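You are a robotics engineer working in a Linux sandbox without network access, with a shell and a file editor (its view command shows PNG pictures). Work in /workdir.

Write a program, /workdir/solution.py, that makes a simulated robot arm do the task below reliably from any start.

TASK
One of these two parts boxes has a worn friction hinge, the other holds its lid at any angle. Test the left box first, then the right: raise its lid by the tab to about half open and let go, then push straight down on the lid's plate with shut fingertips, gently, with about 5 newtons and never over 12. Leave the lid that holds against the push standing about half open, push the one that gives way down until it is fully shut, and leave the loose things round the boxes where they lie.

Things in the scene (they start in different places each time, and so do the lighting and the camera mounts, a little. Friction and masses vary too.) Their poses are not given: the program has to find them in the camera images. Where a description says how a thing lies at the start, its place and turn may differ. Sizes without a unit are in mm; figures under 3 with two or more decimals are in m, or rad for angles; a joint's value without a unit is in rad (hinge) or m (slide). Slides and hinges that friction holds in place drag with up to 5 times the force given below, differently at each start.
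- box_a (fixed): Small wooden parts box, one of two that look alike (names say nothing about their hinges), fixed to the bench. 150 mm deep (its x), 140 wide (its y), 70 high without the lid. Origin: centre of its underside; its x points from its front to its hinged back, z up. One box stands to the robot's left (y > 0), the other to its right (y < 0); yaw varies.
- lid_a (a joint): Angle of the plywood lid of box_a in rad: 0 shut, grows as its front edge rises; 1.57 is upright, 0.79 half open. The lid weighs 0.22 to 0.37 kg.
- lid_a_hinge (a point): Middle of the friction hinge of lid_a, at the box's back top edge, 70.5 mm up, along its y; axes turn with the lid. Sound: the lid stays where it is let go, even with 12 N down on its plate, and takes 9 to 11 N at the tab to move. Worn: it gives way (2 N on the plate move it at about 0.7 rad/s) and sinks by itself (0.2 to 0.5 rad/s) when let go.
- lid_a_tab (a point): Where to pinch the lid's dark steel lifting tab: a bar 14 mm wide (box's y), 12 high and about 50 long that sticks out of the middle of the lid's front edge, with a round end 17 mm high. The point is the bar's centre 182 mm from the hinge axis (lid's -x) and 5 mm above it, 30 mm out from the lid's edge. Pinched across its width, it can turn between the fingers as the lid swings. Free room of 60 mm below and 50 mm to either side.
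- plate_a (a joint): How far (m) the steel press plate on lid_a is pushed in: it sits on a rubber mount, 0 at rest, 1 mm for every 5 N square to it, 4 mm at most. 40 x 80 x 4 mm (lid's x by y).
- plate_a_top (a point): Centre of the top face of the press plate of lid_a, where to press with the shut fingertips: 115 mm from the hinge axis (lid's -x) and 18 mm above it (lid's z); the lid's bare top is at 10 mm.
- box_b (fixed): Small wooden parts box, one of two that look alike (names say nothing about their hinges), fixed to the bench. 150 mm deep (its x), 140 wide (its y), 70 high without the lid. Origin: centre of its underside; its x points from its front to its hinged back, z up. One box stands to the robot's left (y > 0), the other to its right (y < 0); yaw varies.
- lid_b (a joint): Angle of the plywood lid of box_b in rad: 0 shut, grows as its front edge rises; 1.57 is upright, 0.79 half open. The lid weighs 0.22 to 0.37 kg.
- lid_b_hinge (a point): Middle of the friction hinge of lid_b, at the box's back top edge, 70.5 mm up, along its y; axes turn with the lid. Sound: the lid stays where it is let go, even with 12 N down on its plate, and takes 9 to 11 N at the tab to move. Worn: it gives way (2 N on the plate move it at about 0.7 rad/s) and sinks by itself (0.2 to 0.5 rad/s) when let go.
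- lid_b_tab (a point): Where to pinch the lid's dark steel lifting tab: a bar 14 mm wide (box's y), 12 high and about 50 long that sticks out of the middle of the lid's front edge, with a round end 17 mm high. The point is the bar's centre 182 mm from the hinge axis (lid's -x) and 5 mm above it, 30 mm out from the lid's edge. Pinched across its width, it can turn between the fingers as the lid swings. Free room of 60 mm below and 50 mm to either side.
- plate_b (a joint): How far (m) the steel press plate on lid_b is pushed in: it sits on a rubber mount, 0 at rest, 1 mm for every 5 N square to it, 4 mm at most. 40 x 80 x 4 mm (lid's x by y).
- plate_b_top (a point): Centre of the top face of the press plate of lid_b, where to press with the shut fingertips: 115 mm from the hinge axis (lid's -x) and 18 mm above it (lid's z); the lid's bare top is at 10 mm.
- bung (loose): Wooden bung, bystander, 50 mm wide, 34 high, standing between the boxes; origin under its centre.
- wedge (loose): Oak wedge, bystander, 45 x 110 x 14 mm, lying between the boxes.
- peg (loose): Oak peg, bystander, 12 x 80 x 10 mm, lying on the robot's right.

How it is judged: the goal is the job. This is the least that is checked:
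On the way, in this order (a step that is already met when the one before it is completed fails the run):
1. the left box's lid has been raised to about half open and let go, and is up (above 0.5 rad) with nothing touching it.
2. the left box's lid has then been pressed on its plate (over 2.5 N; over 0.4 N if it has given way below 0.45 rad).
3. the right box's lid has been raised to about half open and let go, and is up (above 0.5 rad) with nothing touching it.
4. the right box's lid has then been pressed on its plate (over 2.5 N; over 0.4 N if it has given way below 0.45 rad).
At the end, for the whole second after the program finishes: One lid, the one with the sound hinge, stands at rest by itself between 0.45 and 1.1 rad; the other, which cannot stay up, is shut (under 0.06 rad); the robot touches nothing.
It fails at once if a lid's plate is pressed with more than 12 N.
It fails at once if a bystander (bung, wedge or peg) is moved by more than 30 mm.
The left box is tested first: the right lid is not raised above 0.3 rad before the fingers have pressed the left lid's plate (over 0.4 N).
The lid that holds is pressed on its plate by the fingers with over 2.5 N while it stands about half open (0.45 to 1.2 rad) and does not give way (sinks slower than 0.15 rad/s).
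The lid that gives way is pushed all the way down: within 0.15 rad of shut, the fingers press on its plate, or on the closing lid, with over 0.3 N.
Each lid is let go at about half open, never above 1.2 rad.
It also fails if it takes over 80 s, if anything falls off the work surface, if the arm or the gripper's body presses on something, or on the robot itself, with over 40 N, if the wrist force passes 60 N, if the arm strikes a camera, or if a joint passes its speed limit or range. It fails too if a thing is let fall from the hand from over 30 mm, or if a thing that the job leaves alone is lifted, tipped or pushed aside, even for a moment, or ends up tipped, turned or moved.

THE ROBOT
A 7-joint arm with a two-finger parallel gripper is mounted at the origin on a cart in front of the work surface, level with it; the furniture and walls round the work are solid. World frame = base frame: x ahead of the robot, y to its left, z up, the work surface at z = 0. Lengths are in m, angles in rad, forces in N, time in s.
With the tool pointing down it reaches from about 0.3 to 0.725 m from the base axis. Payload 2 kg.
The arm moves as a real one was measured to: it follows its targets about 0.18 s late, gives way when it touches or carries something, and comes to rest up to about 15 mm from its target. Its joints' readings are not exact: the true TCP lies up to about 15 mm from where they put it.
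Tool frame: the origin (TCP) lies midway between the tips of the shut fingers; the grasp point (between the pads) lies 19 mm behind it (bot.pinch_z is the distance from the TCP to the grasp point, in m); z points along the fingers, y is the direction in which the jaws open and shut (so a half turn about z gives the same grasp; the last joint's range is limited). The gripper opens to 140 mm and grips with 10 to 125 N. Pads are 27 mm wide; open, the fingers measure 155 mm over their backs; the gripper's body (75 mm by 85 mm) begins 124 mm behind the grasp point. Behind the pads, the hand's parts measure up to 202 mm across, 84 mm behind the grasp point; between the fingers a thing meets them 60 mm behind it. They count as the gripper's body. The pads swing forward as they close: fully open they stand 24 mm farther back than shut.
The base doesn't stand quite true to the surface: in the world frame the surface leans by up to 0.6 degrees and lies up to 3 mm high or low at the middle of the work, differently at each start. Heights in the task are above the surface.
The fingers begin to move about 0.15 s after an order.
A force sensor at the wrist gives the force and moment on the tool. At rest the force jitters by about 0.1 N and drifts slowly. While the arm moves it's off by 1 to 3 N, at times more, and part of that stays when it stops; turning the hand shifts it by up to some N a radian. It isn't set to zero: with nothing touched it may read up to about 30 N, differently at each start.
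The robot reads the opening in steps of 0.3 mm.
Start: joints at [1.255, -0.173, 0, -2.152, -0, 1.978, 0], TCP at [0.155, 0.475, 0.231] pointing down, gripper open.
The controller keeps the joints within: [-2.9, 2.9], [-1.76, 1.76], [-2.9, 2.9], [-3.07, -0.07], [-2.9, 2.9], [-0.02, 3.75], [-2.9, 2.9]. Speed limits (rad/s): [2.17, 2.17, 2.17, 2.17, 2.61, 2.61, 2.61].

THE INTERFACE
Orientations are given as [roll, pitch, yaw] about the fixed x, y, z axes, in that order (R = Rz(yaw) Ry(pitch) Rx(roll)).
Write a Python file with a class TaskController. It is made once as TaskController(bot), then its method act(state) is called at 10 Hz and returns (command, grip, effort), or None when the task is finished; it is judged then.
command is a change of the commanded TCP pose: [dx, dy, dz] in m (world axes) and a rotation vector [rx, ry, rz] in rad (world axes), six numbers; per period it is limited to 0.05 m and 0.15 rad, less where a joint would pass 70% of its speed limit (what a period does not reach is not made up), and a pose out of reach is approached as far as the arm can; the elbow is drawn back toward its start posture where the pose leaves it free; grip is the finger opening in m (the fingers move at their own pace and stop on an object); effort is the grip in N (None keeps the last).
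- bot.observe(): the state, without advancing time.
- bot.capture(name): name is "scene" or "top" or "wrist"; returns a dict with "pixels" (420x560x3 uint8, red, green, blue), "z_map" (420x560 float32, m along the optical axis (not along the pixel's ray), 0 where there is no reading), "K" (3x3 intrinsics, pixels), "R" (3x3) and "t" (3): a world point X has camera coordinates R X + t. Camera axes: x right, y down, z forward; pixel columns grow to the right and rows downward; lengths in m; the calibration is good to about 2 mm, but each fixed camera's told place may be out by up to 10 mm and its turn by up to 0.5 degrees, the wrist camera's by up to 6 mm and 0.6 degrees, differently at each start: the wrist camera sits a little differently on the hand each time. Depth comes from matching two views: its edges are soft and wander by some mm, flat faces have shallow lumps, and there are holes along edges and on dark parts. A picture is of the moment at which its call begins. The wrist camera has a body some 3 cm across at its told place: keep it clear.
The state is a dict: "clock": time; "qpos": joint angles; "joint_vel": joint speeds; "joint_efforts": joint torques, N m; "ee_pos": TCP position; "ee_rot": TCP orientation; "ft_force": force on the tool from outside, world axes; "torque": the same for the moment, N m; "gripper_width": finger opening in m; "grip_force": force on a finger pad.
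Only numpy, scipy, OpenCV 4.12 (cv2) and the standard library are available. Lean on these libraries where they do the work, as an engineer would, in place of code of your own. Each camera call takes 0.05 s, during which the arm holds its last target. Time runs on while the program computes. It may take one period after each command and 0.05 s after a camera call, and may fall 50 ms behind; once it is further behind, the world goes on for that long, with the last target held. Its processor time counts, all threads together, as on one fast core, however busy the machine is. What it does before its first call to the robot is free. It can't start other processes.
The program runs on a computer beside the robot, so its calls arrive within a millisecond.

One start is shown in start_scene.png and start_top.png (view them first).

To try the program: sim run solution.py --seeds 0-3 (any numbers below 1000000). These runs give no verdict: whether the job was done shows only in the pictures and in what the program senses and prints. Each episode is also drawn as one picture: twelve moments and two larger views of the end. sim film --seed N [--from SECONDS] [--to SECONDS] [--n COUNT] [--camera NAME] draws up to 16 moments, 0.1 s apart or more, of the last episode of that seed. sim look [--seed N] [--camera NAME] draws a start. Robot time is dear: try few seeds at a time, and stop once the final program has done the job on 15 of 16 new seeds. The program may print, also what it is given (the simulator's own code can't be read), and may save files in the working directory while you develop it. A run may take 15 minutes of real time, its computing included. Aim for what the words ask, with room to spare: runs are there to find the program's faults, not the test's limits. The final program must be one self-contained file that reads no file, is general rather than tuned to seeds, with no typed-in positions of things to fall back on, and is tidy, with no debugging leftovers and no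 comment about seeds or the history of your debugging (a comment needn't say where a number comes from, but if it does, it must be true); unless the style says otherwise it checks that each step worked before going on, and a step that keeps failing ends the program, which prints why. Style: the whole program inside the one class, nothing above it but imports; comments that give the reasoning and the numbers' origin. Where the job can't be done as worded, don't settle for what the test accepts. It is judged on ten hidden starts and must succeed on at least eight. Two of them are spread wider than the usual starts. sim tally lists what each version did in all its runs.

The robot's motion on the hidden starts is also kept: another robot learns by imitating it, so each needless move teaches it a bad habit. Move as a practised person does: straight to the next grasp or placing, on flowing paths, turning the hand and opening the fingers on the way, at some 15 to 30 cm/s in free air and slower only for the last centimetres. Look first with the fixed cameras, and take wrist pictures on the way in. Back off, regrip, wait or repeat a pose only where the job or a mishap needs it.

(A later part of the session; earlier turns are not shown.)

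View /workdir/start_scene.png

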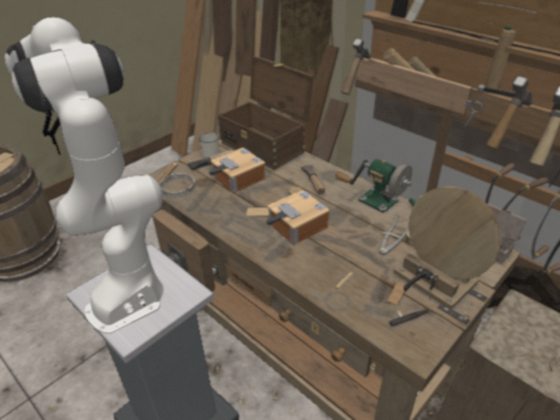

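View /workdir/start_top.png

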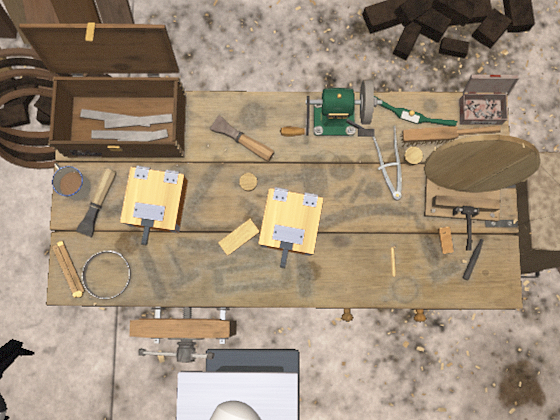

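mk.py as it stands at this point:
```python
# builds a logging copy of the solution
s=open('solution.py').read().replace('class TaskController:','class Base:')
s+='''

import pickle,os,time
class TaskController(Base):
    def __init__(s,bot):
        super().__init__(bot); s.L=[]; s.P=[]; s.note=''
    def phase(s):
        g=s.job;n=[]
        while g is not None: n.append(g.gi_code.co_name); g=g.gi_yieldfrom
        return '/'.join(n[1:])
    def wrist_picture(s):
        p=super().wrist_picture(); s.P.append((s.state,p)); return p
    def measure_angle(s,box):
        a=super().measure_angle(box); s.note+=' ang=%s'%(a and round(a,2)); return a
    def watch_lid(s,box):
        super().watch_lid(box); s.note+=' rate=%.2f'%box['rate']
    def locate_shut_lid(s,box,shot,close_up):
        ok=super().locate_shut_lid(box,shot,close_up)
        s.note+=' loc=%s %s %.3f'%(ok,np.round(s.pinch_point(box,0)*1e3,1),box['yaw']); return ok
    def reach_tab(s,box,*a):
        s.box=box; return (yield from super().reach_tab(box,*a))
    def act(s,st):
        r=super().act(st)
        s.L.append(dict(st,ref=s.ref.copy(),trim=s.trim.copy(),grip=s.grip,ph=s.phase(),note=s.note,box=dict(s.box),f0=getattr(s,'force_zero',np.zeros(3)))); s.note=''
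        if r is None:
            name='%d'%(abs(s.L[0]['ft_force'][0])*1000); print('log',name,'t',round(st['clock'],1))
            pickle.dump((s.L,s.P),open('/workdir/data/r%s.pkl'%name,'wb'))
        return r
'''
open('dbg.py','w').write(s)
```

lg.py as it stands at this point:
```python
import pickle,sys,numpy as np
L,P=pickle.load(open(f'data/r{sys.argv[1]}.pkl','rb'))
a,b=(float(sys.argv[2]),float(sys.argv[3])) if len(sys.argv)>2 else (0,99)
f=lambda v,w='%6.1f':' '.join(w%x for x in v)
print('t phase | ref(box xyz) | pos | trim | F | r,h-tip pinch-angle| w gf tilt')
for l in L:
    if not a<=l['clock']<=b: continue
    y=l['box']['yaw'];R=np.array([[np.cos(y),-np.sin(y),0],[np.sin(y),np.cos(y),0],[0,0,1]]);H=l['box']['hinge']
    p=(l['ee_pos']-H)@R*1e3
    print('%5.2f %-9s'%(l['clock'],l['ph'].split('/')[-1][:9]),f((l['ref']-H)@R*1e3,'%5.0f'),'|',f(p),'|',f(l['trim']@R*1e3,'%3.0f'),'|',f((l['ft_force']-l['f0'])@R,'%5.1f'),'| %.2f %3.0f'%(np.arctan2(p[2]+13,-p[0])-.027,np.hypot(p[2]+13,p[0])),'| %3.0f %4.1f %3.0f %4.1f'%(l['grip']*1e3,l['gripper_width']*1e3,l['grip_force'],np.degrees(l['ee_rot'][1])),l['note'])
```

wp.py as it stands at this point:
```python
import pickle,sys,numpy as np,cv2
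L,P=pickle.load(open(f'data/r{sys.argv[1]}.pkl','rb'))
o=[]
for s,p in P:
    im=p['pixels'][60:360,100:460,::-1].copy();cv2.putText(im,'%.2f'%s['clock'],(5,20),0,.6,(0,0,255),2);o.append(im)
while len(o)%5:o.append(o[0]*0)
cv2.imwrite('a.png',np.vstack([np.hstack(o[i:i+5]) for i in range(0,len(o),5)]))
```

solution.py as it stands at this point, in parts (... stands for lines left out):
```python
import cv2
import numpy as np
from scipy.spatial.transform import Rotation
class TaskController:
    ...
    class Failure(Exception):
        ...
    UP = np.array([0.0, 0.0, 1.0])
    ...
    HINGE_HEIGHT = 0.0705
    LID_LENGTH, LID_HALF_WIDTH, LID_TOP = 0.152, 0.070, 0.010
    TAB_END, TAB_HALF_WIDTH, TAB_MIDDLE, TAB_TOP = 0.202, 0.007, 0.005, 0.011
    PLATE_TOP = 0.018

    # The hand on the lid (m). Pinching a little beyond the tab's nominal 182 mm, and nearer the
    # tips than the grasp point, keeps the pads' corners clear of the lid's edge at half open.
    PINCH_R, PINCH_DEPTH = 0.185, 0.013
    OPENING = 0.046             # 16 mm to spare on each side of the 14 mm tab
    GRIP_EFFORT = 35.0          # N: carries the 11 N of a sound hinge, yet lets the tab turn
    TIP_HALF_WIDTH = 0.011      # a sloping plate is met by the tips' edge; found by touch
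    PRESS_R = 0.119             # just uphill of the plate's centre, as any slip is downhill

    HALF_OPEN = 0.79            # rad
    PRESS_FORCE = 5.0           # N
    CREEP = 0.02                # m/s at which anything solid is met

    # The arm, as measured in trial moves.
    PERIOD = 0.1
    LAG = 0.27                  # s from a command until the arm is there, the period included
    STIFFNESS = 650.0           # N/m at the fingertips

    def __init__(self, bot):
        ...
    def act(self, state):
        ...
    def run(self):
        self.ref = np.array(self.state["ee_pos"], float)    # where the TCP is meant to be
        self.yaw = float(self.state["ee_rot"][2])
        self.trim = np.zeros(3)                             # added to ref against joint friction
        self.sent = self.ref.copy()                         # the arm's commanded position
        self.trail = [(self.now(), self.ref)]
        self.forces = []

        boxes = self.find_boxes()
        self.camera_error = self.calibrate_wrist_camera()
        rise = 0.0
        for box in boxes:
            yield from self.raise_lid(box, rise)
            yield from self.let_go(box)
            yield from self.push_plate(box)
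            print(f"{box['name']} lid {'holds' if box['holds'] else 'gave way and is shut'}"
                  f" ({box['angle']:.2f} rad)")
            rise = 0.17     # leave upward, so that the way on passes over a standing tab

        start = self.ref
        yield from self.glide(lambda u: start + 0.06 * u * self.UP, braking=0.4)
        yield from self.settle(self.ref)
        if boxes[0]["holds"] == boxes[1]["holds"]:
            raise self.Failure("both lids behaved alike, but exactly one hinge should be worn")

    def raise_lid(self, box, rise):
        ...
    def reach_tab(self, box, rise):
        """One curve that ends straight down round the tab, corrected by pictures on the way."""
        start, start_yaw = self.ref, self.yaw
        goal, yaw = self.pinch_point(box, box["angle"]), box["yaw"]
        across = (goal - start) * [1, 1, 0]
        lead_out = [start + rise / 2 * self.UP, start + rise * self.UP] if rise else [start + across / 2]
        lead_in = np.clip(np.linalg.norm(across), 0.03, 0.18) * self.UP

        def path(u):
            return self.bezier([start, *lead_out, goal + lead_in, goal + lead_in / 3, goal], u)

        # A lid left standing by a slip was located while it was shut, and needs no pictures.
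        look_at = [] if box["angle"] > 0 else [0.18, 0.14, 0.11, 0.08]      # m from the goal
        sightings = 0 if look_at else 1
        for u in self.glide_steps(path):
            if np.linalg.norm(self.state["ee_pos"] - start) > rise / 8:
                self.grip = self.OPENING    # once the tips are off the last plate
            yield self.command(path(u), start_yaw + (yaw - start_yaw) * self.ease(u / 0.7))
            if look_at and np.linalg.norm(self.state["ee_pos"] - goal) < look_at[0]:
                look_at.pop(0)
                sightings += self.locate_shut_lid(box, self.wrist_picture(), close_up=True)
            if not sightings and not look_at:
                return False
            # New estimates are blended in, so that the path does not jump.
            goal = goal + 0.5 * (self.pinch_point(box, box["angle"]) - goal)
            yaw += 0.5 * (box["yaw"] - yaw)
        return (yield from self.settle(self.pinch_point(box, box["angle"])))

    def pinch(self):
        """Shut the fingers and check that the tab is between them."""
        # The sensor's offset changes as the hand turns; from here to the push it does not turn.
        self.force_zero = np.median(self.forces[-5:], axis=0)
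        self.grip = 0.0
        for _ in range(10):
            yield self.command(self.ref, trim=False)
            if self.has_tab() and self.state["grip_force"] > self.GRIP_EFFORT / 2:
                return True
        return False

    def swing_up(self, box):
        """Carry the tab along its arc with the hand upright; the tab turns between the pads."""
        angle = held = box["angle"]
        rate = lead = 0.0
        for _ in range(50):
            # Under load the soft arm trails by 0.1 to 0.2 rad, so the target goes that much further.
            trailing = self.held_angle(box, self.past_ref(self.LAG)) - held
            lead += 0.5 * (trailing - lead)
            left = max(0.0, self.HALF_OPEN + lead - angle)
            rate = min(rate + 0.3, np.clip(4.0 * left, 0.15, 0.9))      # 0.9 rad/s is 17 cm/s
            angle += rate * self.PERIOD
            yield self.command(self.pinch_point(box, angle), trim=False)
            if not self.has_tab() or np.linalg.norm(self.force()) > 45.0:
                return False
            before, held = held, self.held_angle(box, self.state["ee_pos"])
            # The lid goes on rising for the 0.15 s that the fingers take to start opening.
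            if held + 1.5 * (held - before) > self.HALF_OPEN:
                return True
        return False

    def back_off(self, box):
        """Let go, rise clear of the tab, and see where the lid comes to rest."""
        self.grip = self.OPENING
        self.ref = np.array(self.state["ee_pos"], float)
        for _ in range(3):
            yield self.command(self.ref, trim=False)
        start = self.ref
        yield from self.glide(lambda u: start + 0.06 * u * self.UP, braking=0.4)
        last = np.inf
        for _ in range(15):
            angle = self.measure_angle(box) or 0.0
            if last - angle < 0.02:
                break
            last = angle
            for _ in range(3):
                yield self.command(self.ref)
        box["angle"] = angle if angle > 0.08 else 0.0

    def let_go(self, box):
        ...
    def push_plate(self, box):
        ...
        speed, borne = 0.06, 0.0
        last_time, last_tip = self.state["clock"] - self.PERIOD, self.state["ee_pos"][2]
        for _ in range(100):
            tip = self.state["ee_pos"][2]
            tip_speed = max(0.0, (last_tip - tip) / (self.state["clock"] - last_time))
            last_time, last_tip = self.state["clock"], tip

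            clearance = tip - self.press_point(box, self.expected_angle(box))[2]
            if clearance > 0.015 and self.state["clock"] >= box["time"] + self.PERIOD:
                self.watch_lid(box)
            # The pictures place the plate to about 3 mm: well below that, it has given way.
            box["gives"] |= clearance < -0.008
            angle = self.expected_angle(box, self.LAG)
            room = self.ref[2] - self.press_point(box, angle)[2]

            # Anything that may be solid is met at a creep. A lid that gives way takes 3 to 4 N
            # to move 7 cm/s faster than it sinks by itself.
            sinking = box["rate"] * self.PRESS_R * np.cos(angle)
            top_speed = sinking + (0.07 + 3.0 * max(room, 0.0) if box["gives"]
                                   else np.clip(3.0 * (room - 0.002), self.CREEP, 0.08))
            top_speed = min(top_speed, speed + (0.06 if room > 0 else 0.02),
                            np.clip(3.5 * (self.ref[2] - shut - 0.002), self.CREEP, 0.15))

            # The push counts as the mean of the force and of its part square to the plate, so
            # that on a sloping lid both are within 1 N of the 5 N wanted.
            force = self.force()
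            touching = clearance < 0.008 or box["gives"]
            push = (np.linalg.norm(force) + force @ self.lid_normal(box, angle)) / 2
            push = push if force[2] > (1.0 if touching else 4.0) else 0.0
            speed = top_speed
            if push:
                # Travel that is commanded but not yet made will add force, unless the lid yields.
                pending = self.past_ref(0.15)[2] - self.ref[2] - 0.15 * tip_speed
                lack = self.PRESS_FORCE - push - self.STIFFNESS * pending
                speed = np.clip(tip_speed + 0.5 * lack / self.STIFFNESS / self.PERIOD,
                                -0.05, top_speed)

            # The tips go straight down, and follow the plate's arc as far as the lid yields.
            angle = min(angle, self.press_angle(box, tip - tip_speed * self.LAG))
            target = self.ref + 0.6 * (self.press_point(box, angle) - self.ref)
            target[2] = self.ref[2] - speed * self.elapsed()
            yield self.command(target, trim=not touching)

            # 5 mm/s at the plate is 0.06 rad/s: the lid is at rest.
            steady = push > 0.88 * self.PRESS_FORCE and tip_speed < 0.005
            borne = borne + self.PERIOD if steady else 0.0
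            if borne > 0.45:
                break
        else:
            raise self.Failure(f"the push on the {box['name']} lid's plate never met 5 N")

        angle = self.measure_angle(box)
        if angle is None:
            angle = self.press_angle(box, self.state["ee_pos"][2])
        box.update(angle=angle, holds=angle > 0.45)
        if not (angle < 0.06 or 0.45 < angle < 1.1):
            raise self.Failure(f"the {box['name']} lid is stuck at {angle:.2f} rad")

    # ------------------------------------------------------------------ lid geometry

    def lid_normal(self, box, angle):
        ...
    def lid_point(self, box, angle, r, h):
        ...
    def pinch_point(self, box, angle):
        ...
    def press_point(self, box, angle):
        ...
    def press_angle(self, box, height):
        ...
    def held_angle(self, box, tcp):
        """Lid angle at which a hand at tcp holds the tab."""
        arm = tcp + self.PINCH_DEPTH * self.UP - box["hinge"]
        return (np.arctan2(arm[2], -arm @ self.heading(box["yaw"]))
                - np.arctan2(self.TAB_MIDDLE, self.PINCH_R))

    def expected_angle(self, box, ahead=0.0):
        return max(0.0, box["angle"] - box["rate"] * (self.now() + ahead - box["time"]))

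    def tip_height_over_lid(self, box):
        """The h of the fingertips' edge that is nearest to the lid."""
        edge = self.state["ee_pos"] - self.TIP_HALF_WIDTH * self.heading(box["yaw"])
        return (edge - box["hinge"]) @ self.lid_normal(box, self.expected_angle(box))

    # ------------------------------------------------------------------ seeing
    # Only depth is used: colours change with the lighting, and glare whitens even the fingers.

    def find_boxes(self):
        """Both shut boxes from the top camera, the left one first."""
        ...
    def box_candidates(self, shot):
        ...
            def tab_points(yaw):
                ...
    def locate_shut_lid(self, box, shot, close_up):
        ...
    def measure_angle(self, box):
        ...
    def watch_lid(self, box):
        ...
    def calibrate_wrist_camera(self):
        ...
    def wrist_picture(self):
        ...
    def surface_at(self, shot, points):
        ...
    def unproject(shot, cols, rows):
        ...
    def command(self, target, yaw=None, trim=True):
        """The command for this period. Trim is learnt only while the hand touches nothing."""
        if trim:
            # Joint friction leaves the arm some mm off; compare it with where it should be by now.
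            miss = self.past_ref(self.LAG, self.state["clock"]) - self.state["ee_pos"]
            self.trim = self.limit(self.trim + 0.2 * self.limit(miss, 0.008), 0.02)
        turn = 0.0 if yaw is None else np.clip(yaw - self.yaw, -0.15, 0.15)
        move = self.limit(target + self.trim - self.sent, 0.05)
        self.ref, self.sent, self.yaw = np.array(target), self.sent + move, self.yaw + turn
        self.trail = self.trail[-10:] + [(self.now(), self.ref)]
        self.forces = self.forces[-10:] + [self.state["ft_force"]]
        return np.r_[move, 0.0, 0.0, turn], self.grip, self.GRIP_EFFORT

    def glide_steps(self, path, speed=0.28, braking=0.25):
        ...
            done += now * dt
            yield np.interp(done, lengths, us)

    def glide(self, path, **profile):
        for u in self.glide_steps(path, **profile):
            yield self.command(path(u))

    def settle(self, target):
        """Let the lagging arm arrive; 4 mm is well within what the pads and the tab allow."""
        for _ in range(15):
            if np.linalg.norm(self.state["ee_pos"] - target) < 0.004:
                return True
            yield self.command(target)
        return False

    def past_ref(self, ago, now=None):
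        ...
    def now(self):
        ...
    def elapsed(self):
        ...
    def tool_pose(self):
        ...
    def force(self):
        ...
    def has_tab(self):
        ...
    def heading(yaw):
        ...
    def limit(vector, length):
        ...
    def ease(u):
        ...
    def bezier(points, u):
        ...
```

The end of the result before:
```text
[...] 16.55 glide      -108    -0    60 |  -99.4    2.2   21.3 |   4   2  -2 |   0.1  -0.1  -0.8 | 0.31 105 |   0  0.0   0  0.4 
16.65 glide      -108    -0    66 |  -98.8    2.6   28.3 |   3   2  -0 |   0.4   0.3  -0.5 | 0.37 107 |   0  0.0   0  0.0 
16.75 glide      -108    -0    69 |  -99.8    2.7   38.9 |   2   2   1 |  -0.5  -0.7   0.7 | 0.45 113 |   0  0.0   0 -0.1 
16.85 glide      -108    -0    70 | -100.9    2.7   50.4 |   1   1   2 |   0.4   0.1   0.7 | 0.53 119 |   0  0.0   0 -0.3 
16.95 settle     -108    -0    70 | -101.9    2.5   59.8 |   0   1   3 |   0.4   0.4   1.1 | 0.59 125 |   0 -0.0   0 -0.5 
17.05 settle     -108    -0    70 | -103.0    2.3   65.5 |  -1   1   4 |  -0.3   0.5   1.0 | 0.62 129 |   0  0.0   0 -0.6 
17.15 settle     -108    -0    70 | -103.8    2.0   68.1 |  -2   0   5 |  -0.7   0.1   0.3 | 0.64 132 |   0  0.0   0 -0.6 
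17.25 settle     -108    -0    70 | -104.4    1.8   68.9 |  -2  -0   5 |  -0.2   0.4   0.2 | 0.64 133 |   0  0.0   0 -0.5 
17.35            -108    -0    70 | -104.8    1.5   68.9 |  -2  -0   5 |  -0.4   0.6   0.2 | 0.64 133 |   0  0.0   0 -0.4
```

```bash
cd /workdir; python3 - <<'E'
s=open('solution.py').read()
def rep(a,b):
    global s
    assert a in s,a
    s=s.replace(a,b)
rep("pending = self.past_ref(0.15)[2] - self.ref[2] - 0.15 * tip_speed","pending = self.past_ref(0.3)[2] - self.ref[2] - 0.3 * tip_speed")
rep('''            angle = min(angle, self.press_angle(box, tip - tip_speed * self.LAG))
''','''            if box["gives"]:
                angle = min(angle, self.press_angle(box, tip - tip_speed * self.LAG))
''')
rep("PRESS_R = 0.119 ","PRESS_R = 0.120 ")
rep("CREEP = 0.02 ","CREEP = 0.025")
rep("np.clip(4.0 * left, 0.15, 0.9)","np.clip(5.0 * left, 0.3, 0.9)")
rep("OPENING = 0.046             # 16 mm","OPENING = 0.050             # 18 mm")
rep("        yield from self.settle(self.ref)\n","        yield from self.settle(self.ref, 0.025)\n")
rep('''self.settle(self.pinch_point(box, box["angle"])))''','''self.settle(self.pinch_point(box, box["angle"]), 0.006))''')
rep('''    def settle(self, target):
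        """Let the lagging arm arrive; 4 mm is well within what the pads and the tab allow."""''','''    def settle(self, target, tolerance):
        """Let the lagging arm arrive; False if it does not."""''')
rep("- target) < 0.004:","- target) < tolerance:")
rep('''        for _ in range(10):
            yield self.command(self.ref, trim=False)
            if self.has_tab()''','''        for step in range(10):
            yield self.command(self.ref, trim=step < 2)     # the pads land after 0.3 s
            if self.has_tab()''')
rep('''        angle = self.measure_angle(box)
        if angle is None:
            angle = self.press_angle(box, self.state["ee_pos"][2])
''','''        felt, seen = self.press_angle(box, self.state["ee_pos"][2]), self.measure_angle(box)
        angle = felt if seen is None else (felt + seen) / 2
''')
open('solution.py','w').write(s)
E
cat > sm.py <<'E'
import pickle,sys,re,numpy as np
txt=open('o.txt').read()
for seed,n in re.findall(r'seed (\d+): ran.*?log (\d+)',txt,re.S):
    L,P=pickle.load(open(f'data/r{n}.pkl','rb'))
    for name in('left','right'):
        l=[x for x in L if x['box'].get('name')==name]
        if not l: continue
        b=l[-1]['box'];y=b['yaw'];R=np.array([[np.cos(y),-np.sin(y),0],[np.sin(y),np.cos(y),0],[0,0,1]])
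        pos=lambda x:(x['ee_pos']-b['hinge'])@R*1e3
        F=lambda x:(x['ft_force']-x['f0'])@R
        ph=lambda k:[x for x in l if k in x['ph']]
        near=[pos(x) for x in ph('reach') if -5<pos(x)[2]<18 and abs(pos(x)[1])<60]
        pu=ph('push');sw=ph('swing')
        if not pu: print(seed,n,name,'no push');continue
        a=b['angle'];p=pos(pu[-1]);r=-(p[0]-11)*np.cos(a)+p[2]*np.sin(a)
        S=b['sightings'];rate=(S[0][1]-S[-1][1])/(S[-1][0]-S[0][0])
        first=next((x for x in pu if F(x)[2]>1.8 and np.linalg.norm(F(x))>2),pu[-1])
        locs=''.join('T' if 'loc=True' in x['note'] else 'F' for x in l[1:] if 'loc=' in x['note'])
        print(f"{seed:>3} {n:>5} {name:5} H({b['hinge'][0]:.2f},{b['hinge'][1]:.2f},{y:5.2f}) {locs:4} yerr{max(abs(q[1]) for q in near):4.1f} pinch{np.round(pos(sw[0])).astype(int)} lift{max(np.linalg.norm(F(x)) for x in sw[2:]):5.1f} rel{S[0][1]:.2f} rate{rate:5.2f} z1st{pos(first)[2]:4.0f} Fmax{max(np.linalg.norm(F(x)) for x in pu):4.1f} Fend{np.round(F(pu[-1]),1)} Fn{F(pu[-1])@[np.sin(a),0,np.cos(a)]:4.1f} r{r:4.0f} y{p[1]:3.0f} z{p[2]:5.1f} a{a:.2f} g{int(b['gives'])} Tpush{pu[-1]['clock']-pu[0]['clock']:.1f}")
E
python3 mk.py; sim run dbg.py --seeds 3-6 >o.txt; grep -v drawn o.txt; python3 sm.py
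```

```text
seed 3: ran (18.2 s)
  peaks (forces smoothed over 0.04 s; joint_speed as a share of its limit): {'wrist_N': 14.53, 'joint_speed': 0.38}
  printed:
    left lid gave way and is shut (0.00 rad)
    right lid holds (0.76 rad)
    log 5501 t 16.9
seed 4: ran (16.3 s)
  peaks (forces smoothed over 0.04 s; joint_speed as a share of its limit): {'wrist_N': 14.06, 'joint_speed': 0.47}
  printed:
    left lid holds (0.76 rad)
    right lid gave way and is shut (0.00 rad)
    log 13671 t 15.0
seed 5: ran (16.2 s)
  peaks (forces smoothed over 0.04 s; joint_speed as a share of its limit): {'wrist_N': 14.07, 'joint_speed': 0.27}
  printed:
    left lid gave way and is shut (0.00 rad)
    right lid holds (0.71 rad)
    log 2698 t 14.9
seed 6: ran (18.2 s)
  peaks (forces smoothed over 0.04 s; joint_speed as a share of its limit): {'wrist_N': 13.97, 'joint_speed': 0.25}
  printed:
    left lid holds (0.71 rad)
    right lid gave way and is shut (0.00 rad)
    log 6122 t 16.9
4 run
  3  5501 left  H(0.60,0.10,-0.43) FTTT yerr 7.8 pinch[-185    2  -11] lift  8.0 rel0.82 rate 0.03 z1st  92 Fmax 6.0 Fend[-1.  -0.7  5.9] Fn 3.4 r  92 y  2 z 17.7 a0.80 g1 Tpush3.7
  3  5501 right H(0.69,-0.13,-0.05) TFTT yerr 5.3 pinch[-187    4  -11] lift 13.7 rel0.83 rate 0.02 z1st 143 Fmax 8.5 Fend[2.5 0.3 6.3] Fn 6.3 r 107 y -0 z 91.3 a0.76 g1 Tpush2.7
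  4 13671 left  H(0.68,0.08,-0.51) TTTT yerr 2.5 pinch[-183    1  -10] lift 14.9 rel0.82 rate 0.05 z1st  98 Fmax 6.2 Fend[-0.  -1.3  6.1] Fn 4.2 r 116 y  3 z 95.3 a0.79 g0 Tpush2.0
  4 13671 right H(0.66,-0.15, 0.22) TTTT yerr 2.9 pinch[-187    3  -10] lift  9.1 rel0.78 rate 0.20 z1st  73 Fmax 5.4 Fend[-0.3  1.5  4.8] Fn 4.8 r 113 y -1 z 19.1 a0.00 g1 Tpush2.1
  5  2698 left  H(0.62,0.06,-0.04) FTTT yerr 5.0 pinch[-184    2  -11] lift  8.3 rel0.80 rate 0.22 z1st  73 Fmax 6.6 Fend[-2.  -0.1  5. ] Fn 2.7 r 101 y -1 z 16.7 a0.67 g1 Tpush2.1
  5  2698 right H(0.70,-0.18,-0.06) TFTT yerr 4.8 pinch[-186    3  -11] lift 14.4 rel0.78 rate 0.02 z1st 138 Fmax 6.1 Fend[-0.1  0.6  6. ] Fn 4.5 r 108 y -1 z 88.6 a0.71 g0 Tpush2.2
  6  6122 left  H(0.65,0.18, 0.28) FFTT yerr 5.9 pinch[-185    3  -12] lift 14.0 rel0.79 rate 0.03 z1st 138 Fmax 8.4 Fend[ 1.4 -0.1  6.6] Fn 5.7 r 108 y -0 z 87.2 a0.77 g1 Tpush2.4
  6  6122 right H(0.63,-0.15, 0.24) TTTT yerr 3.0 pinch[-187    3  -11] lift  8.3 rel0.80 rate 0.00 z1st  85 Fmax 5.8 Fend[-0.8  0.6  5.7] Fn 5.7 r 113 y -1 z 15.9 a0.00 g1 Tpush3.6
```

```bash
cd /workdir; python3 lg.py 5501 12 17 | grep -E 'push|let_go' | cut -c1-150; echo; python3 lg.py 6122 4 8 | grep -E 'push|let_go'| cut -c1-150; echo;  python3 lg.py 2698 11 17 | grep -E 'push'| cut -c1-150; python3 wp.py 5501; cp a.png b.png; python3 wp.py 6122
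```

View /workdir/b.png

```text
13.00 let_go      -80    -0   154 | -132.1   -0.3  120.4 |   5   0  -2 | -12.4  -0.7  -6.3 | 0.76 188 |  50 12.3  37  5.5 
13.10 let_go      -75     0   148 | -128.9   -0.5  123.6 |   5   0  -2 | -12.8  -1.1  -5.5 | 0.79 188 |  50 12.3  38  5.8 
13.20 let_go      -64     0   139 | -120.6   -1.3  127.4 |   5   0  -2 |  -1.8  -1.0  -2.0 | 0.83 185 |  50 22.5   0  5.0  ang=0.83 rate=0.00
13.35 push_plat   -60     0   127 |  -89.3    1.0  142.9 |   7  -0  -2 |   0.9  -0.1   3.7 | 1.02 180 |   0 49.9   0  1.5  ang=0.82 rate=0.00
13.50 push_plat   -59     0   116 |  -75.3    3.0  143.5 |   8  -0  -2 |   1.2   1.9   1.6 | 1.10 174 |   0 49.9   0  0.7  ang=0.82 rate=0.00
13.65 push_plat   -58     0   109 |  -67.1    2.0  130.8 |   9  -1  -3 |   1.3   0.5   0.4 | 1.11 159 |   0 27.7   0  0.8  ang=0.82 rate=0.00
13.80 push_plat   -58     0   106 |  -62.3    0.4  115.5 |  10  -1  -2 |   0.1  -0.0   1.0 | 1.09 143 |   0  0.0   0  1.0  ang=0.82 rate=0.00
13.95 push_plat   -58     0   103 |  -59.7   -0.6  105.2 |  10  -1  -2 |   0.4   0.5   0.3 | 1.08 132 |   0  0.0   0  1.2 
14.05 push_plat   -58     0   101 |  -58.6   -0.8  101.8 |  10  -1  -2 |  -0.5   0.9   1.2 | 1.07 129 |   0  0.0   0  1.2 
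14.15 push_plat   -58     0    98 |  -57.6   -0.8  100.7 |  10  -1  -2 |   0.1   0.4   1.4 | 1.08 127 |   0  0.0   0  1.1 
14.25 push_plat   -58     0    96 |  -56.9   -0.7  100.0 |  10  -1  -2 |   0.3   0.6   1.2 | 1.08 127 |   0  0.0   0  1.0 
14.35 push_plat   -58     0    94 |  -56.1   -0.6   99.0 |  10  -1  -2 |   0.8   0.5   2.0 | 1.08 125 |   0 -0.0   1  1.0 
14.45 push_plat   -58     0    91 |  -55.2   -0.6   97.9 |  10  -1  -2 |   0.4   0.6   2.6 | 1.08 124 |   0 -0.0   1  0.9 
14.55 push_plat   -58     0    90 |  -54.4   -0.6   97.0 |  10  -1  -2 |   0.2   0.6   3.2 | 1.08 123 |   0 -0.0   1  0.8 
14.65 push_plat   -58     0    88 |  -53.5   -0.6   96.0 |  10  -1  -2 |   0.3   0.1   3.8 | 1.09 121 |   0 -0.0   1  0.7 
14.75 push_plat   -58    -0    86 |  -52.7   -0.6   95.1 |  10  -1  -2 |   0.2   1.0   4.3 | 1.09 120 |   0 -0.0   1  0.7 
14.85 push_plat   -58     0    85 |  -52.1   -0.6   94.3 |  10  -1  -2 |   0.2   0.0   4.9 | 1.09 119 |   0 -0.0   1  0.6 
14.95 push_plat   -58     0    84 |  -51.5   -0.6   93.6 |  10  -1  -2 |   0.4   0.6   5.0 | 1.09 118 |   0 -0.0   2  0.5 
15.05 push_plat   -58     0    83 |  -51.0   -0.6   93.1 |  10  -1  -2 |   0.1  -0.0   5.1 | 1.10 118 |   0 -0.0   2  0.5 
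15.15 push_plat   -58     0    83 |  -50.6   -0.6   92.7 |  10  -1  -2 |   0.6   0.4   5.8 | 1.10 117 |   0 -0.0   2  0.4 
15.25 push_plat   -58     0    83 |  -50.3   -0.5   92.2 |  10  -1  -2 |   0.3   0.4   5.8 | 1.10 117 |   0 -0.0   2  0.4 
15.35 push_plat   -64     0    83 |  -50.0   -0.5   92.0 |  10  -1  -2 |   0.5   0.4   5.7 | 1.10 116 |   0 -0.0   2  0.4 
15.45 push_plat   -67    -0    83 |  -49.9   -0.5   91.8 |  10  -1  -2 |   0.5   0.3   6.0 | 1.10 116 |   0 -0.0   2  0.4 
15.55 push_plat   -70     0    83 |  -49.9   -0.6   91.0 |  10  -1  -2 |   0.9   0.8   8.0 | 1.10 115 |   0 -0.0   3  0.3 
15.65 push_plat   -70     0    85 |  -49.9   -0.6   91.0 |  10  -1  -2 |   1.8   1.0   8.2 | 1.10 115 |   0 -0.0   3  0.2 
15.75 push_plat   -69     0    86 |  -50.1   -0.5   91.0 |  10  -1  -2 |   2.2   0.7   7.9 | 1.10 115 |   0 -0.0   3 -0.0 
15.85 push_plat   -69     0    85 |  -49.9   -0.4   91.3 |  10  -1  -2 |   2.6   0.5   6.0 | 1.10 116 |   0 -0.0   3 -0.3 
15.95 push_plat   -69     0    86 |  -50.0   -0.4   91.3 |  10  -1  -2 |   2.6   0.5   6.4 | 1.10 116 |   0 -0.0   3 -0.3 
16.05 push_plat   -69     0    87 |  -49.9   -0.4   91.3 |  10  -1  -2 |   2.5   0.3   6.3 | 1.10 116 |   0 -0.0   3 -0.3 

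 4.70 let_go      -91     0   148 | -134.8   -1.4  110.5 |   6   1  -3 |  -9.9   0.8  -8.0 | 0.71 183 |  50 12.3  35  4.4 
 4.80 let_go      -84    -0   145 | -130.3   -1.7  115.2 |   6   1  -3 |  -9.9   0.7  -7.5 | 0.75 183 |  50 12.3  35  4.7 
 4.90 let_go      -70    -0   139 | -122.5   -1.9  119.7 |   6   1  -3 |  -0.4   0.8  -3.3 | 0.80 181 |  50 22.5   0  4.2  ang=0.79 rate=0.00
 5.05 push_plat   -65    -0   127 |  -95.5   -1.7  137.9 |   7   2  -2 |  -0.1   0.2   2.2 | 0.98 179 |   0 49.9   0  1.2  ang=0.78 rate=0.00
 5.20 push_plat   -64    -0   115 |  -80.5   -1.2  142.3 |   9   2  -2 |  -0.4   0.4   1.3 | 1.07 175 |   0 49.9   0  0.3  ang=0.77 rate=0.00
 5.35 push_plat   -63    -0   107 |  -71.4   -1.4  131.6 |  10   2  -3 |   0.9   0.3  -0.0 | 1.09 161 |   0 27.7   0  0.5  ang=0.77 rate=0.00
 5.50 push_plat   -63    -0   103 |  -65.7   -1.6  115.7 |  10   2  -3 |   0.6   0.1   0.9 | 1.07 145 |   0  0.0   0  0.8  ang=0.77 rate=0.00
 5.65 push_plat   -63    -0   101 |  -62.5   -1.7  104.0 |  10   2  -3 |   0.3   0.9   0.2 | 1.05 133 |   0  0.0   0  1.0 
 5.75 push_plat   -63    -0    98 |  -61.3   -1.6   99.9 |  10   2  -3 |  -0.6   0.9   0.4 | 1.05 129 |   0  0.0   0  1.1 
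 5.85 push_plat   -63    -0    96 |  -60.4   -1.4   97.8 |  10   2  -3 |  -0.4   0.3   0.3 | 1.05 126 |   0  0.0   0  1.1 
 5.95 push_plat   -63    -0    93 |  -59.6   -1.2   96.6 |  10   2  -3 |   0.1   0.7   0.5 | 1.05 125 |   0  0.0   0  1.0 
 6.05 push_plat   -63    -0    91 |  -58.9   -1.1   95.3 |  10   2  -3 |  -0.2   0.6   0.7 | 1.05 123 |   0  0.0   0  1.0 
 6.15 push_plat   -63    -0    88 |  -58.2   -1.0   93.6 |  10   2  -3 |  -0.2   0.7   0.6 | 1.04 121 |   0  0.0   0  1.0 
 6.25 push_plat   -63    -0    86 |  -57.3   -0.9   91.7 |  10   2  -3 |  -0.1   0.8   2.8 | 1.04 119 |   0 -0.0   1  0.9 
 6.35 push_plat   -63    -0    84 |  -56.3   -0.9   90.7 |  10   2  -3 |  -0.1   0.7   2.4 | 1.05 118 |   0 -0.0   1  0.8 
 6.45 push_plat   -63    -0    82 |  -55.7   -0.8   89.8 |  10   2  -3 |  -0.6   0.2   3.3 | 1.05 117 |   0 -0.0   1  0.7 
 6.55 push_plat   -63    -0    81 |  -55.2   -0.7   89.2 |  10   2  -3 |  -0.6   0.1   4.0 | 1.05 116 |   0 -0.0   1  0.6 
 6.65 push_plat   -63    -0    80 |  -54.8   -0.6   88.6 |  10   2  -3 |  -0.6   0.2   4.4 | 1.05 115 |   0 -0.0   2  0.5 
 6.75 push_plat   -69    -0    79 |  -54.4   -0.6   88.2 |  10   2  -3 |  -0.0   0.4   4.9 | 1.05 115 |   0 -0.0   2  0.5 
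 6.85 push_plat   -72     0    79 |  -54.2   -0.6   87.8 |  10   2  -3 |  -0.1   0.3   5.7 | 1.05 114 |   0 -0.0   2  0.4 
 6.95 push_plat   -74    -0    79 |  -54.2   -0.5   87.0 |  10   2  -3 |  -0.1   0.4   8.4 | 1.05 114 |   0 -0.0   3  0.4 
 7.05 push_plat   -74    -0    81 |  -54.2   -0.5   87.0 |  10   2  -3 |   0.4   0.4   7.9 | 1.05 114 |   0 -0.0   3  0.2 
 7.15 push_plat   -74    -0    81 |  -54.3   -0.4   87.0 |  10   2  -3 |   1.0  -0.1   7.6 | 1.05 114 |   0 -0.0   3 -0.0 
 7.25 push_plat   -73     0    81 |  -54.2   -0.4   87.3 |  10   2  -3 |   1.5  -0.0   6.0 | 1.05 114 |   0 -0.0   3 -0.2 
 7.35 push_plat   -73    -0    82 |  -54.3   -0.3   87.2 |  10   2  -3 |   1.4  -0.0   6.6 | 1.05 114 |   0 -0.0   3 -0.3 
 7.45 push_plat   -73     0    82 |  -54.2   -0.3   87.2 |  10   2  -3 |   1.4  -0.1   6.6 | 1.05 114 |   0 -0.0   3 -0.3 

11.85 push_plat   -66    -0   126 |  -97.1    0.4  138.0 |   7  -0  -1 |   0.7   0.2   2.4 | 0.97 179 |   0 49.9   0  1.5  ang=0.77 rate=0.00
12.00 push_plat   -64     0   114 |  -81.0    2.4  142.3 |   9  -0  -2 |   0.4   0.8   1.3 | 1.06 175 |   0 49.9   0  0.4  ang=0.77 rate=0.00
12.15 push_plat   -63    -0   107 |  -73.0    1.7  131.2 |  10  -1  -3 |   0.2   0.9   1.6 | 1.08 162 |   0 27.7   0  0.8  ang=0.77 rate=0.00
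12.30 push_plat   -63    -0   103 |  -67.6    0.2  115.3 |  11  -1  -3 |  -0.5   1.7  -0.1 | 1.06 145 |   0  0.0   0  1.1  ang=0.77 rate=0.00
12.45 push_plat   -63     0   101 |  -64.7   -0.8  103.2 |  11  -1  -3 |   0.1   0.5  -0.9 | 1.04 133 |   0  0.0   0  1.3 
12.55 push_plat   -63     0    98 |  -63.5   -1.1   99.1 |  11  -1  -3 |  -0.1   0.5  -0.6 | 1.03 129 |   0  0.0   0  1.3 
12.65 push_plat   -63    -0    96 |  -62.5   -1.0   97.1 |  11  -1  -3 |   0.1   0.5   1.1 | 1.03 127 |   0  0.0   0  1.3 
12.75 push_plat   -63    -0    93 |  -61.7   -1.0   96.7 |  11  -1  -3 |  -0.0   0.9   0.5 | 1.03 126 |   0  0.0   0  1.2 
12.85 push_plat   -63     0    91 |  -61.0   -1.0   95.7 |  11  -1  -3 |  -0.1   0.9   1.5 | 1.03 125 |   0  0.0   0  1.1 
12.95 push_plat   -63     0    88 |  -60.2   -1.0   94.7 |  11  -1  -3 |  -0.1   0.7   1.9 | 1.03 123 |   0 -0.0   1  1.0 
13.05 push_plat   -63     0    86 |  -59.3   -1.0   93.8 |  11  -1  -3 |  -0.3   1.0   2.5 | 1.04 122 |   0 -0.0   1  0.9 
13.15 push_plat   -63    -0    84 |  -58.5   -1.0   92.8 |  11  -1  -3 |  -0.5   1.0   2.9 | 1.04 121 |   0 -0.0   1  0.9 
13.25 push_plat   -63    -0    82 |  -57.7   -1.0   91.9 |  11  -1  -3 |  -0.3   1.1   3.8 | 1.04 120 |   0 -0.0   1  0.8 
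13.35 push_plat   -63    -0    81 |  -57.0   -1.1   91.1 |  11  -1  -3 |  -0.3   1.0   4.3 | 1.04 119 |   0 -0.0   2  0.7 
13.45 push_plat   -63    -0    80 |  -56.3   -1.1   90.4 |  11  -1  -3 |  -0.2   0.9   4.8 | 1.05 118 |   0 -0.0   2  0.6 
13.55 push_plat   -63    -0    79 |  -55.8   -1.1   89.9 |  11  -1  -3 |  -0.5   0.8   5.3 | 1.05 117 |   0 -0.0   2  0.6 
13.65 push_plat   -63     0    79 |  -55.4   -1.1   89.4 |  11  -1  -3 |  -0.3   0.8   5.4 | 1.05 116 |   0 -0.0   2  0.5 
13.75 push_plat   -63     0    78 |  -55.1   -1.1   89.1 |  11  -1  -3 |  -0.1   0.6   5.6 | 1.05 116 |   0 -0.0   2  0.5 
13.85 push_plat   -63    -0    78 |  -54.8   -1.1   88.8 |  11  -1  -3 |  -0.2   0.8   5.8 | 1.05 116 |   0 -0.0   2  0.5 
13.95 push_plat   -63     0    78 |  -54.7   -1.1   88.6 |  11  -1  -3 |  -0.2   0.7   6.0 | 1.05 115 |   0 -0.0   2  0.4 
14.05 push_plat   -63    -0    78 |  -54.6   -1.1   88.6 |  11  -1  -3 |  -0.1   0.6   6.0 | 1.05 115 |   0 -0.0   2  0.4
```

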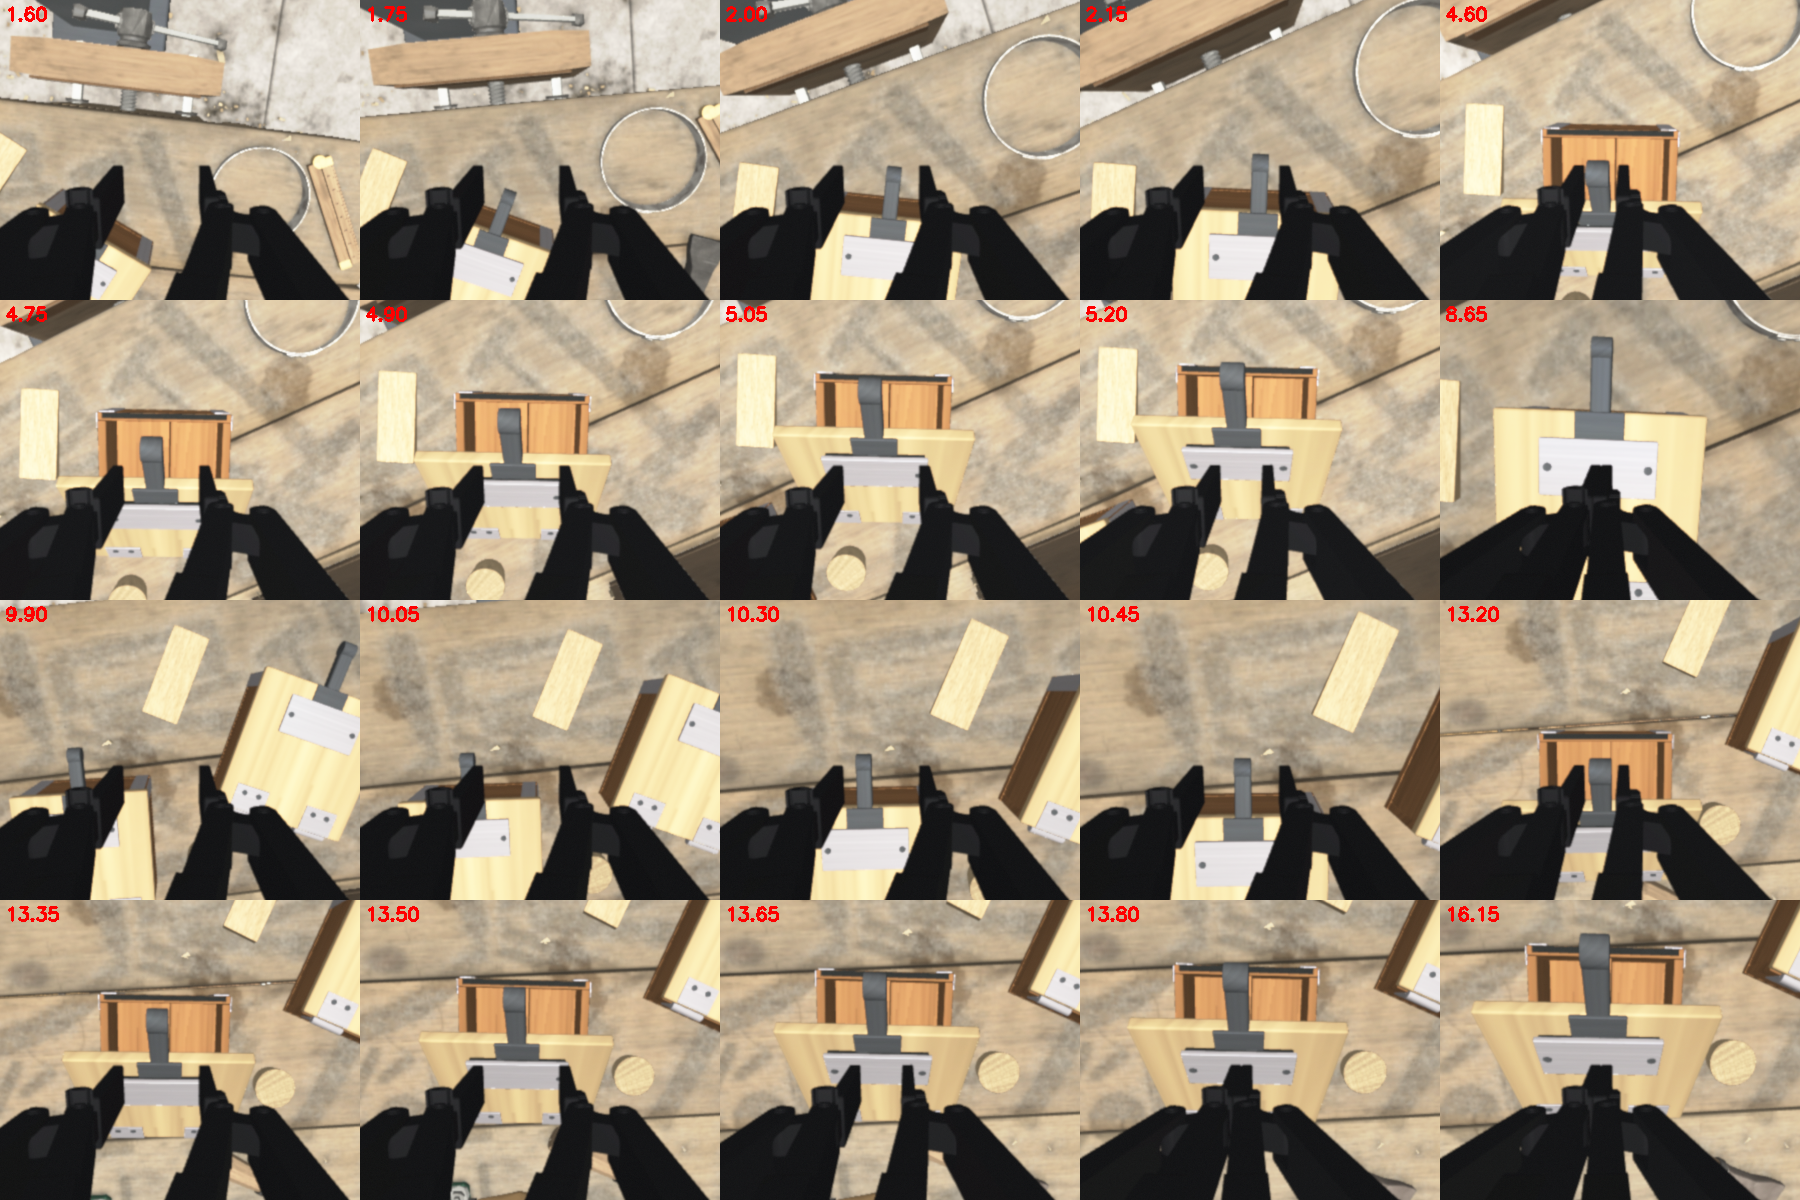

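```bash
cd /workdir; python3 - <<'E'
s=open('solution.py').read()
def rep(a,b):
    global s
    assert a in s,a
    s=s.replace(a,b)
rep('''            clearance = tip - self.press_point(box, self.expected_angle(box))[2]
            if clearance > 0.015 and self.state["clock"] >= box["time"] + self.PERIOD:
                self.watch_lid(box)
            # The pictures place the plate to about 3 mm: well below that, it has given way.
            box["gives"] |= clearance < -0.008
''','''            # Measured square to the plate, so that tips sliding down its slope do not count.
            clearance = self.tip_height_over_lid(box) - self.PLATE_TOP
            if clearance > 0.011 and self.now() > box["time"] + self.PERIOD:
                self.watch_lid(box)
            # The pictures place the plate to about 2 mm: well beyond that, it has given way.
            box["gives"] |= clearance < -0.005
''')
rep('touching = clearance < 0.008 or','touching = clearance < 0.006 or')
rep("(0.06 if room > 0 else 0.02)","(0.06 if room > 0 else 0.025)")
rep('''            yield self.command(target, trim=not touching)
''','''            # Near the plate the trim only keeps the hand on its line, until the load is on.
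            on_line = not box["gives"] and push < 0.6 * self.PRESS_FORCE
            yield self.command(target, trim=np.array([on_line, on_line, not touching]))
''')
rep('''        """The command for this period. Trim is learnt only while the hand touches nothing."""
        if trim:
            # Joint friction leaves the arm some mm off; compare it with where it should be by now.
            miss = self.past_ref(self.LAG, self.state["clock"]) - self.state["ee_pos"]
            self.trim = self.limit(self.trim + 0.2 * self.limit(miss, 0.008), 0.02)
''','''        """The command for this period. trim says whether (or on which axes) the hand is free."""
        # Joint friction leaves the arm some mm off; compare it with where it should be by now.
        miss = self.past_ref(self.LAG, self.state["clock"]) - self.state["ee_pos"]
        self.trim = self.limit(self.trim + 0.2 * self.limit(miss * trim, 0.008), 0.02)
''')
rep('''        felt, seen = self.press_angle(box, self.state["ee_pos"][2]), self.measure_angle(box)
''','''        felt = self.angle_at(box, self.tip_edge(box), self.PLATE_TOP)
        seen = self.measure_angle(box)
''')
rep('''        arm = tcp + self.PINCH_DEPTH * self.UP - box["hinge"]
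        return (np.arctan2(arm[2], -arm @ self.heading(box["yaw"]))
                - np.arctan2(self.TAB_MIDDLE, self.PINCH_R))
''','''        return self.angle_at(box, tcp + self.PINCH_DEPTH * self.UP, self.TAB_MIDDLE)

    def angle_at(self, box, point, h):
        """Lid angle at which the point lies at h on the lid."""
        out, up = (box["hinge"] - point) @ self.heading(box["yaw"]), point[2] - box["hinge"][2]
        return np.arctan2(up, out) - np.arcsin(h / np.hypot(up, out))
''')
rep('''    def tip_height_over_lid(self, box):
        """The h of the fingertips' edge that is nearest to the lid."""
        edge = self.state["ee_pos"] - self.TIP_HALF_WIDTH * self.heading(box["yaw"])
        return (edge - box["hinge"]) @ self.lid_normal(box, self.expected_angle(box))
''','''    def tip_edge(self, box):
        """The edge of the fingertips that is nearest to a sloping lid."""
        return self.state["ee_pos"] - self.TIP_HALF_WIDTH * self.heading(box["yaw"])

    def tip_height_over_lid(self, box):
        normal = self.lid_normal(box, self.expected_angle(box))
        return (self.tip_edge(box) - box["hinge"]) @ normal
''')
rep("angle = felt if seen is None else (felt + seen) / 2","angle = max(0.0, felt if seen is None else (felt + seen) / 2)")
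open('solution.py','w').write(s)
m=open('sm.py').read()
m=m.replace("a=b['angle'];p=pos(pu[-1]);","p=pos(pu[-1]);a=b['angle'] if p[2]>40 else 0;").replace("next((x for x in pu if F(x)[2]>1.8","next((x for x in pu[3:] if F(x)[2]>1.8")
open('sm.py','w').write(m)
E
python3 mk.py; sim run dbg.py --seeds 6-11 >o.txt; grep -vE 'drawn|printed' o.txt | cut -c1-150; python3 sm.py
```

```text
seed 6: ran (18.25 s)
  peaks (forces smoothed over 0.04 s; joint_speed as a share of its limit): {'wrist_N': 13.97, 'joint_speed': 0.25}
    left lid holds (0.76 rad)
    right lid gave way and is shut (0.00 rad)
    log 6122 t 16.9
seed 7: ran (17.4 s)
  peaks (forces smoothed over 0.04 s; joint_speed as a share of its limit): {'wrist_N': 13.99, 'joint_speed': 0.26}
    left lid gave way and is shut (0.00 rad)
    right lid holds (0.76 rad)
    log 3259 t 16.1
seed 8: ran (17.55 s)
  peaks (forces smoothed over 0.04 s; joint_speed as a share of its limit): {'wrist_N': 14.07, 'joint_speed': 0.25}
    left lid holds (0.77 rad)
    right lid gave way and is shut (0.00 rad)
    log 226 t 16.2
seed 9: ran (18.1 s)
  peaks (forces smoothed over 0.04 s; joint_speed as a share of its limit): {'wrist_N': 14.02, 'joint_speed': 0.24}
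    left lid gave way and is shut (0.00 rad)
    right lid holds (0.75 rad)
    log 6082 t 16.8
seed 10: ran (17.85 s)
  peaks (forces smoothed over 0.04 s; joint_speed as a share of its limit): {'wrist_N': 14.48, 'joint_speed': 0.35}
    left lid holds (0.76 rad)
    right lid gave way and is shut (0.00 rad)
    log 3895 t 16.6
seed 11: ran (16.15 s)
  peaks (forces smoothed over 0.04 s; joint_speed as a share of its limit): {'wrist_N': 14.68, 'joint_speed': 0.42}
    left lid holds (0.77 rad)
    right lid gave way and is shut (0.00 rad)
    log 9113 t 14.8
6 run
  6  6122 left  H(0.65,0.18, 0.28) FFTT yerr 5.9 pinch[-185    3  -12] lift 14.0 rel0.79 rate 0.03 z1st  92 Fmax 6.3 Fend[-0.2  0.2  6.2] Fn 4.3 r 110 y  0 z 89.1 a0.77 g0 Tpush2.0
  6  6122 right H(0.63,-0.15, 0.24) TTTT yerr 2.9 pinch[-187    3  -11] lift  9.0 rel0.80 rate 0.00 z1st  87 Fmax 6.1 Fend[-1.   0.8  6. ] Fn 6.0 r 116 y  0 z 15.9 a0.00 g1 Tpush4.0
  7  3259 left  H(0.61,0.23, 0.18) FTTT yerr 7.1 pinch[-185    2  -11] lift  8.5 rel0.80 rate 0.11 z1st  73 Fmax 5.5 Fend[-0.4 -0.3  5.4] Fn 5.4 r 115 y  2 z 17.6 a0.00 g1 Tpush3.2
  7  3259 right H(0.63,-0.26,-0.16) TTTT yerr 6.3 pinch[-185    1  -12] lift 14.8 rel0.78 rate 0.02 z1st  92 Fmax 5.9 Fend[0.6 0.  5.7] Fn 4.5 r 110 y -1 z 89.5 a0.76 g0 Tpush2.1
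  8   226 left  H(0.63,0.17, 0.20) FTTT yerr 7.1 pinch[-185    1  -12] lift 13.8 rel0.79 rate 0.03 z1st  94 Fmax 6.3 Fend[-0.6 -0.1  6.3] Fn 4.1 r 112 y  1 z 91.3 a0.77 g0 Tpush2.0
  8   226 right H(0.68,-0.17,-0.24) TFTT yerr 6.6 pinch[-187    2  -11] lift  8.6 rel0.80 rate 0.05 z1st  83 Fmax 5.3 Fend[ 0.9 -0.4  5.1] Fn 5.1 r 110 y  2 z 17.7 a0.00 g1 Tpush3.7
  9  6082 left  H(0.67,0.19, 0.47) TFTT yerr 6.8 pinch[-183    3  -12] lift  9.5 rel0.79 rate 0.08 z1st  70 Fmax 5.4 Fend[-0.7 -0.1  5.4] Fn 5.4 r 113 y  2 z 17.6 a0.00 g1 Tpush3.6
  9  6082 right H(0.68,-0.13, 0.14) TTTT yerr 4.4 pinch[-186    2   -9] lift 14.4 rel0.75 rate 0.00 z1st  94 Fmax 5.9 Fend[0.  1.  5.7] Fn 4.2 r 112 y -1 z 90.3 a0.75 g0 Tpush2.0
 10  3895 left  H(0.66,0.07,-0.15) FTTT yerr 5.6 pinch[-182    3  -11] lift 14.5 rel0.79 rate 0.04 z1st  95 Fmax 6.2 Fend[-0.8 -0.7  6.1] Fn 3.9 r 114 y  2 z 92.3 a0.76 g0 Tpush2.0
 10  3895 right H(0.62,-0.16,-0.05) TTTT yerr 3.9 pinch[-185    3   -8] lift  9.3 rel0.78 rate 0.03 z1st  86 Fmax 5.8 Fend[-0.2  0.1  5.7] Fn 5.7 r 113 y  1 z 18.3 a0.00 g1 Tpush3.6
 11  9113 left  H(0.65,0.22,-0.45) TTTT yerr 6.4 pinch[-184    0  -10] lift 15.7 rel0.81 rate 0.03 z1st  94 Fmax 6.8 Fend[-1.  -0.7  6.7] Fn 4.0 r 113 y  5 z 91.7 a0.79 g0 Tpush1.9
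 11  9113 right H(0.65,-0.20,-0.03) TTTT yerr 4.5 pinch[-186    2  -12] lift  9.3 rel0.78 rate 0.28 z1st  65 Fmax 6.2 Fend[-0.9 -0.4  4.7] Fn 4.7 r 111 y -3 z 17.4 a0.00 g1 Tpush2.3
```

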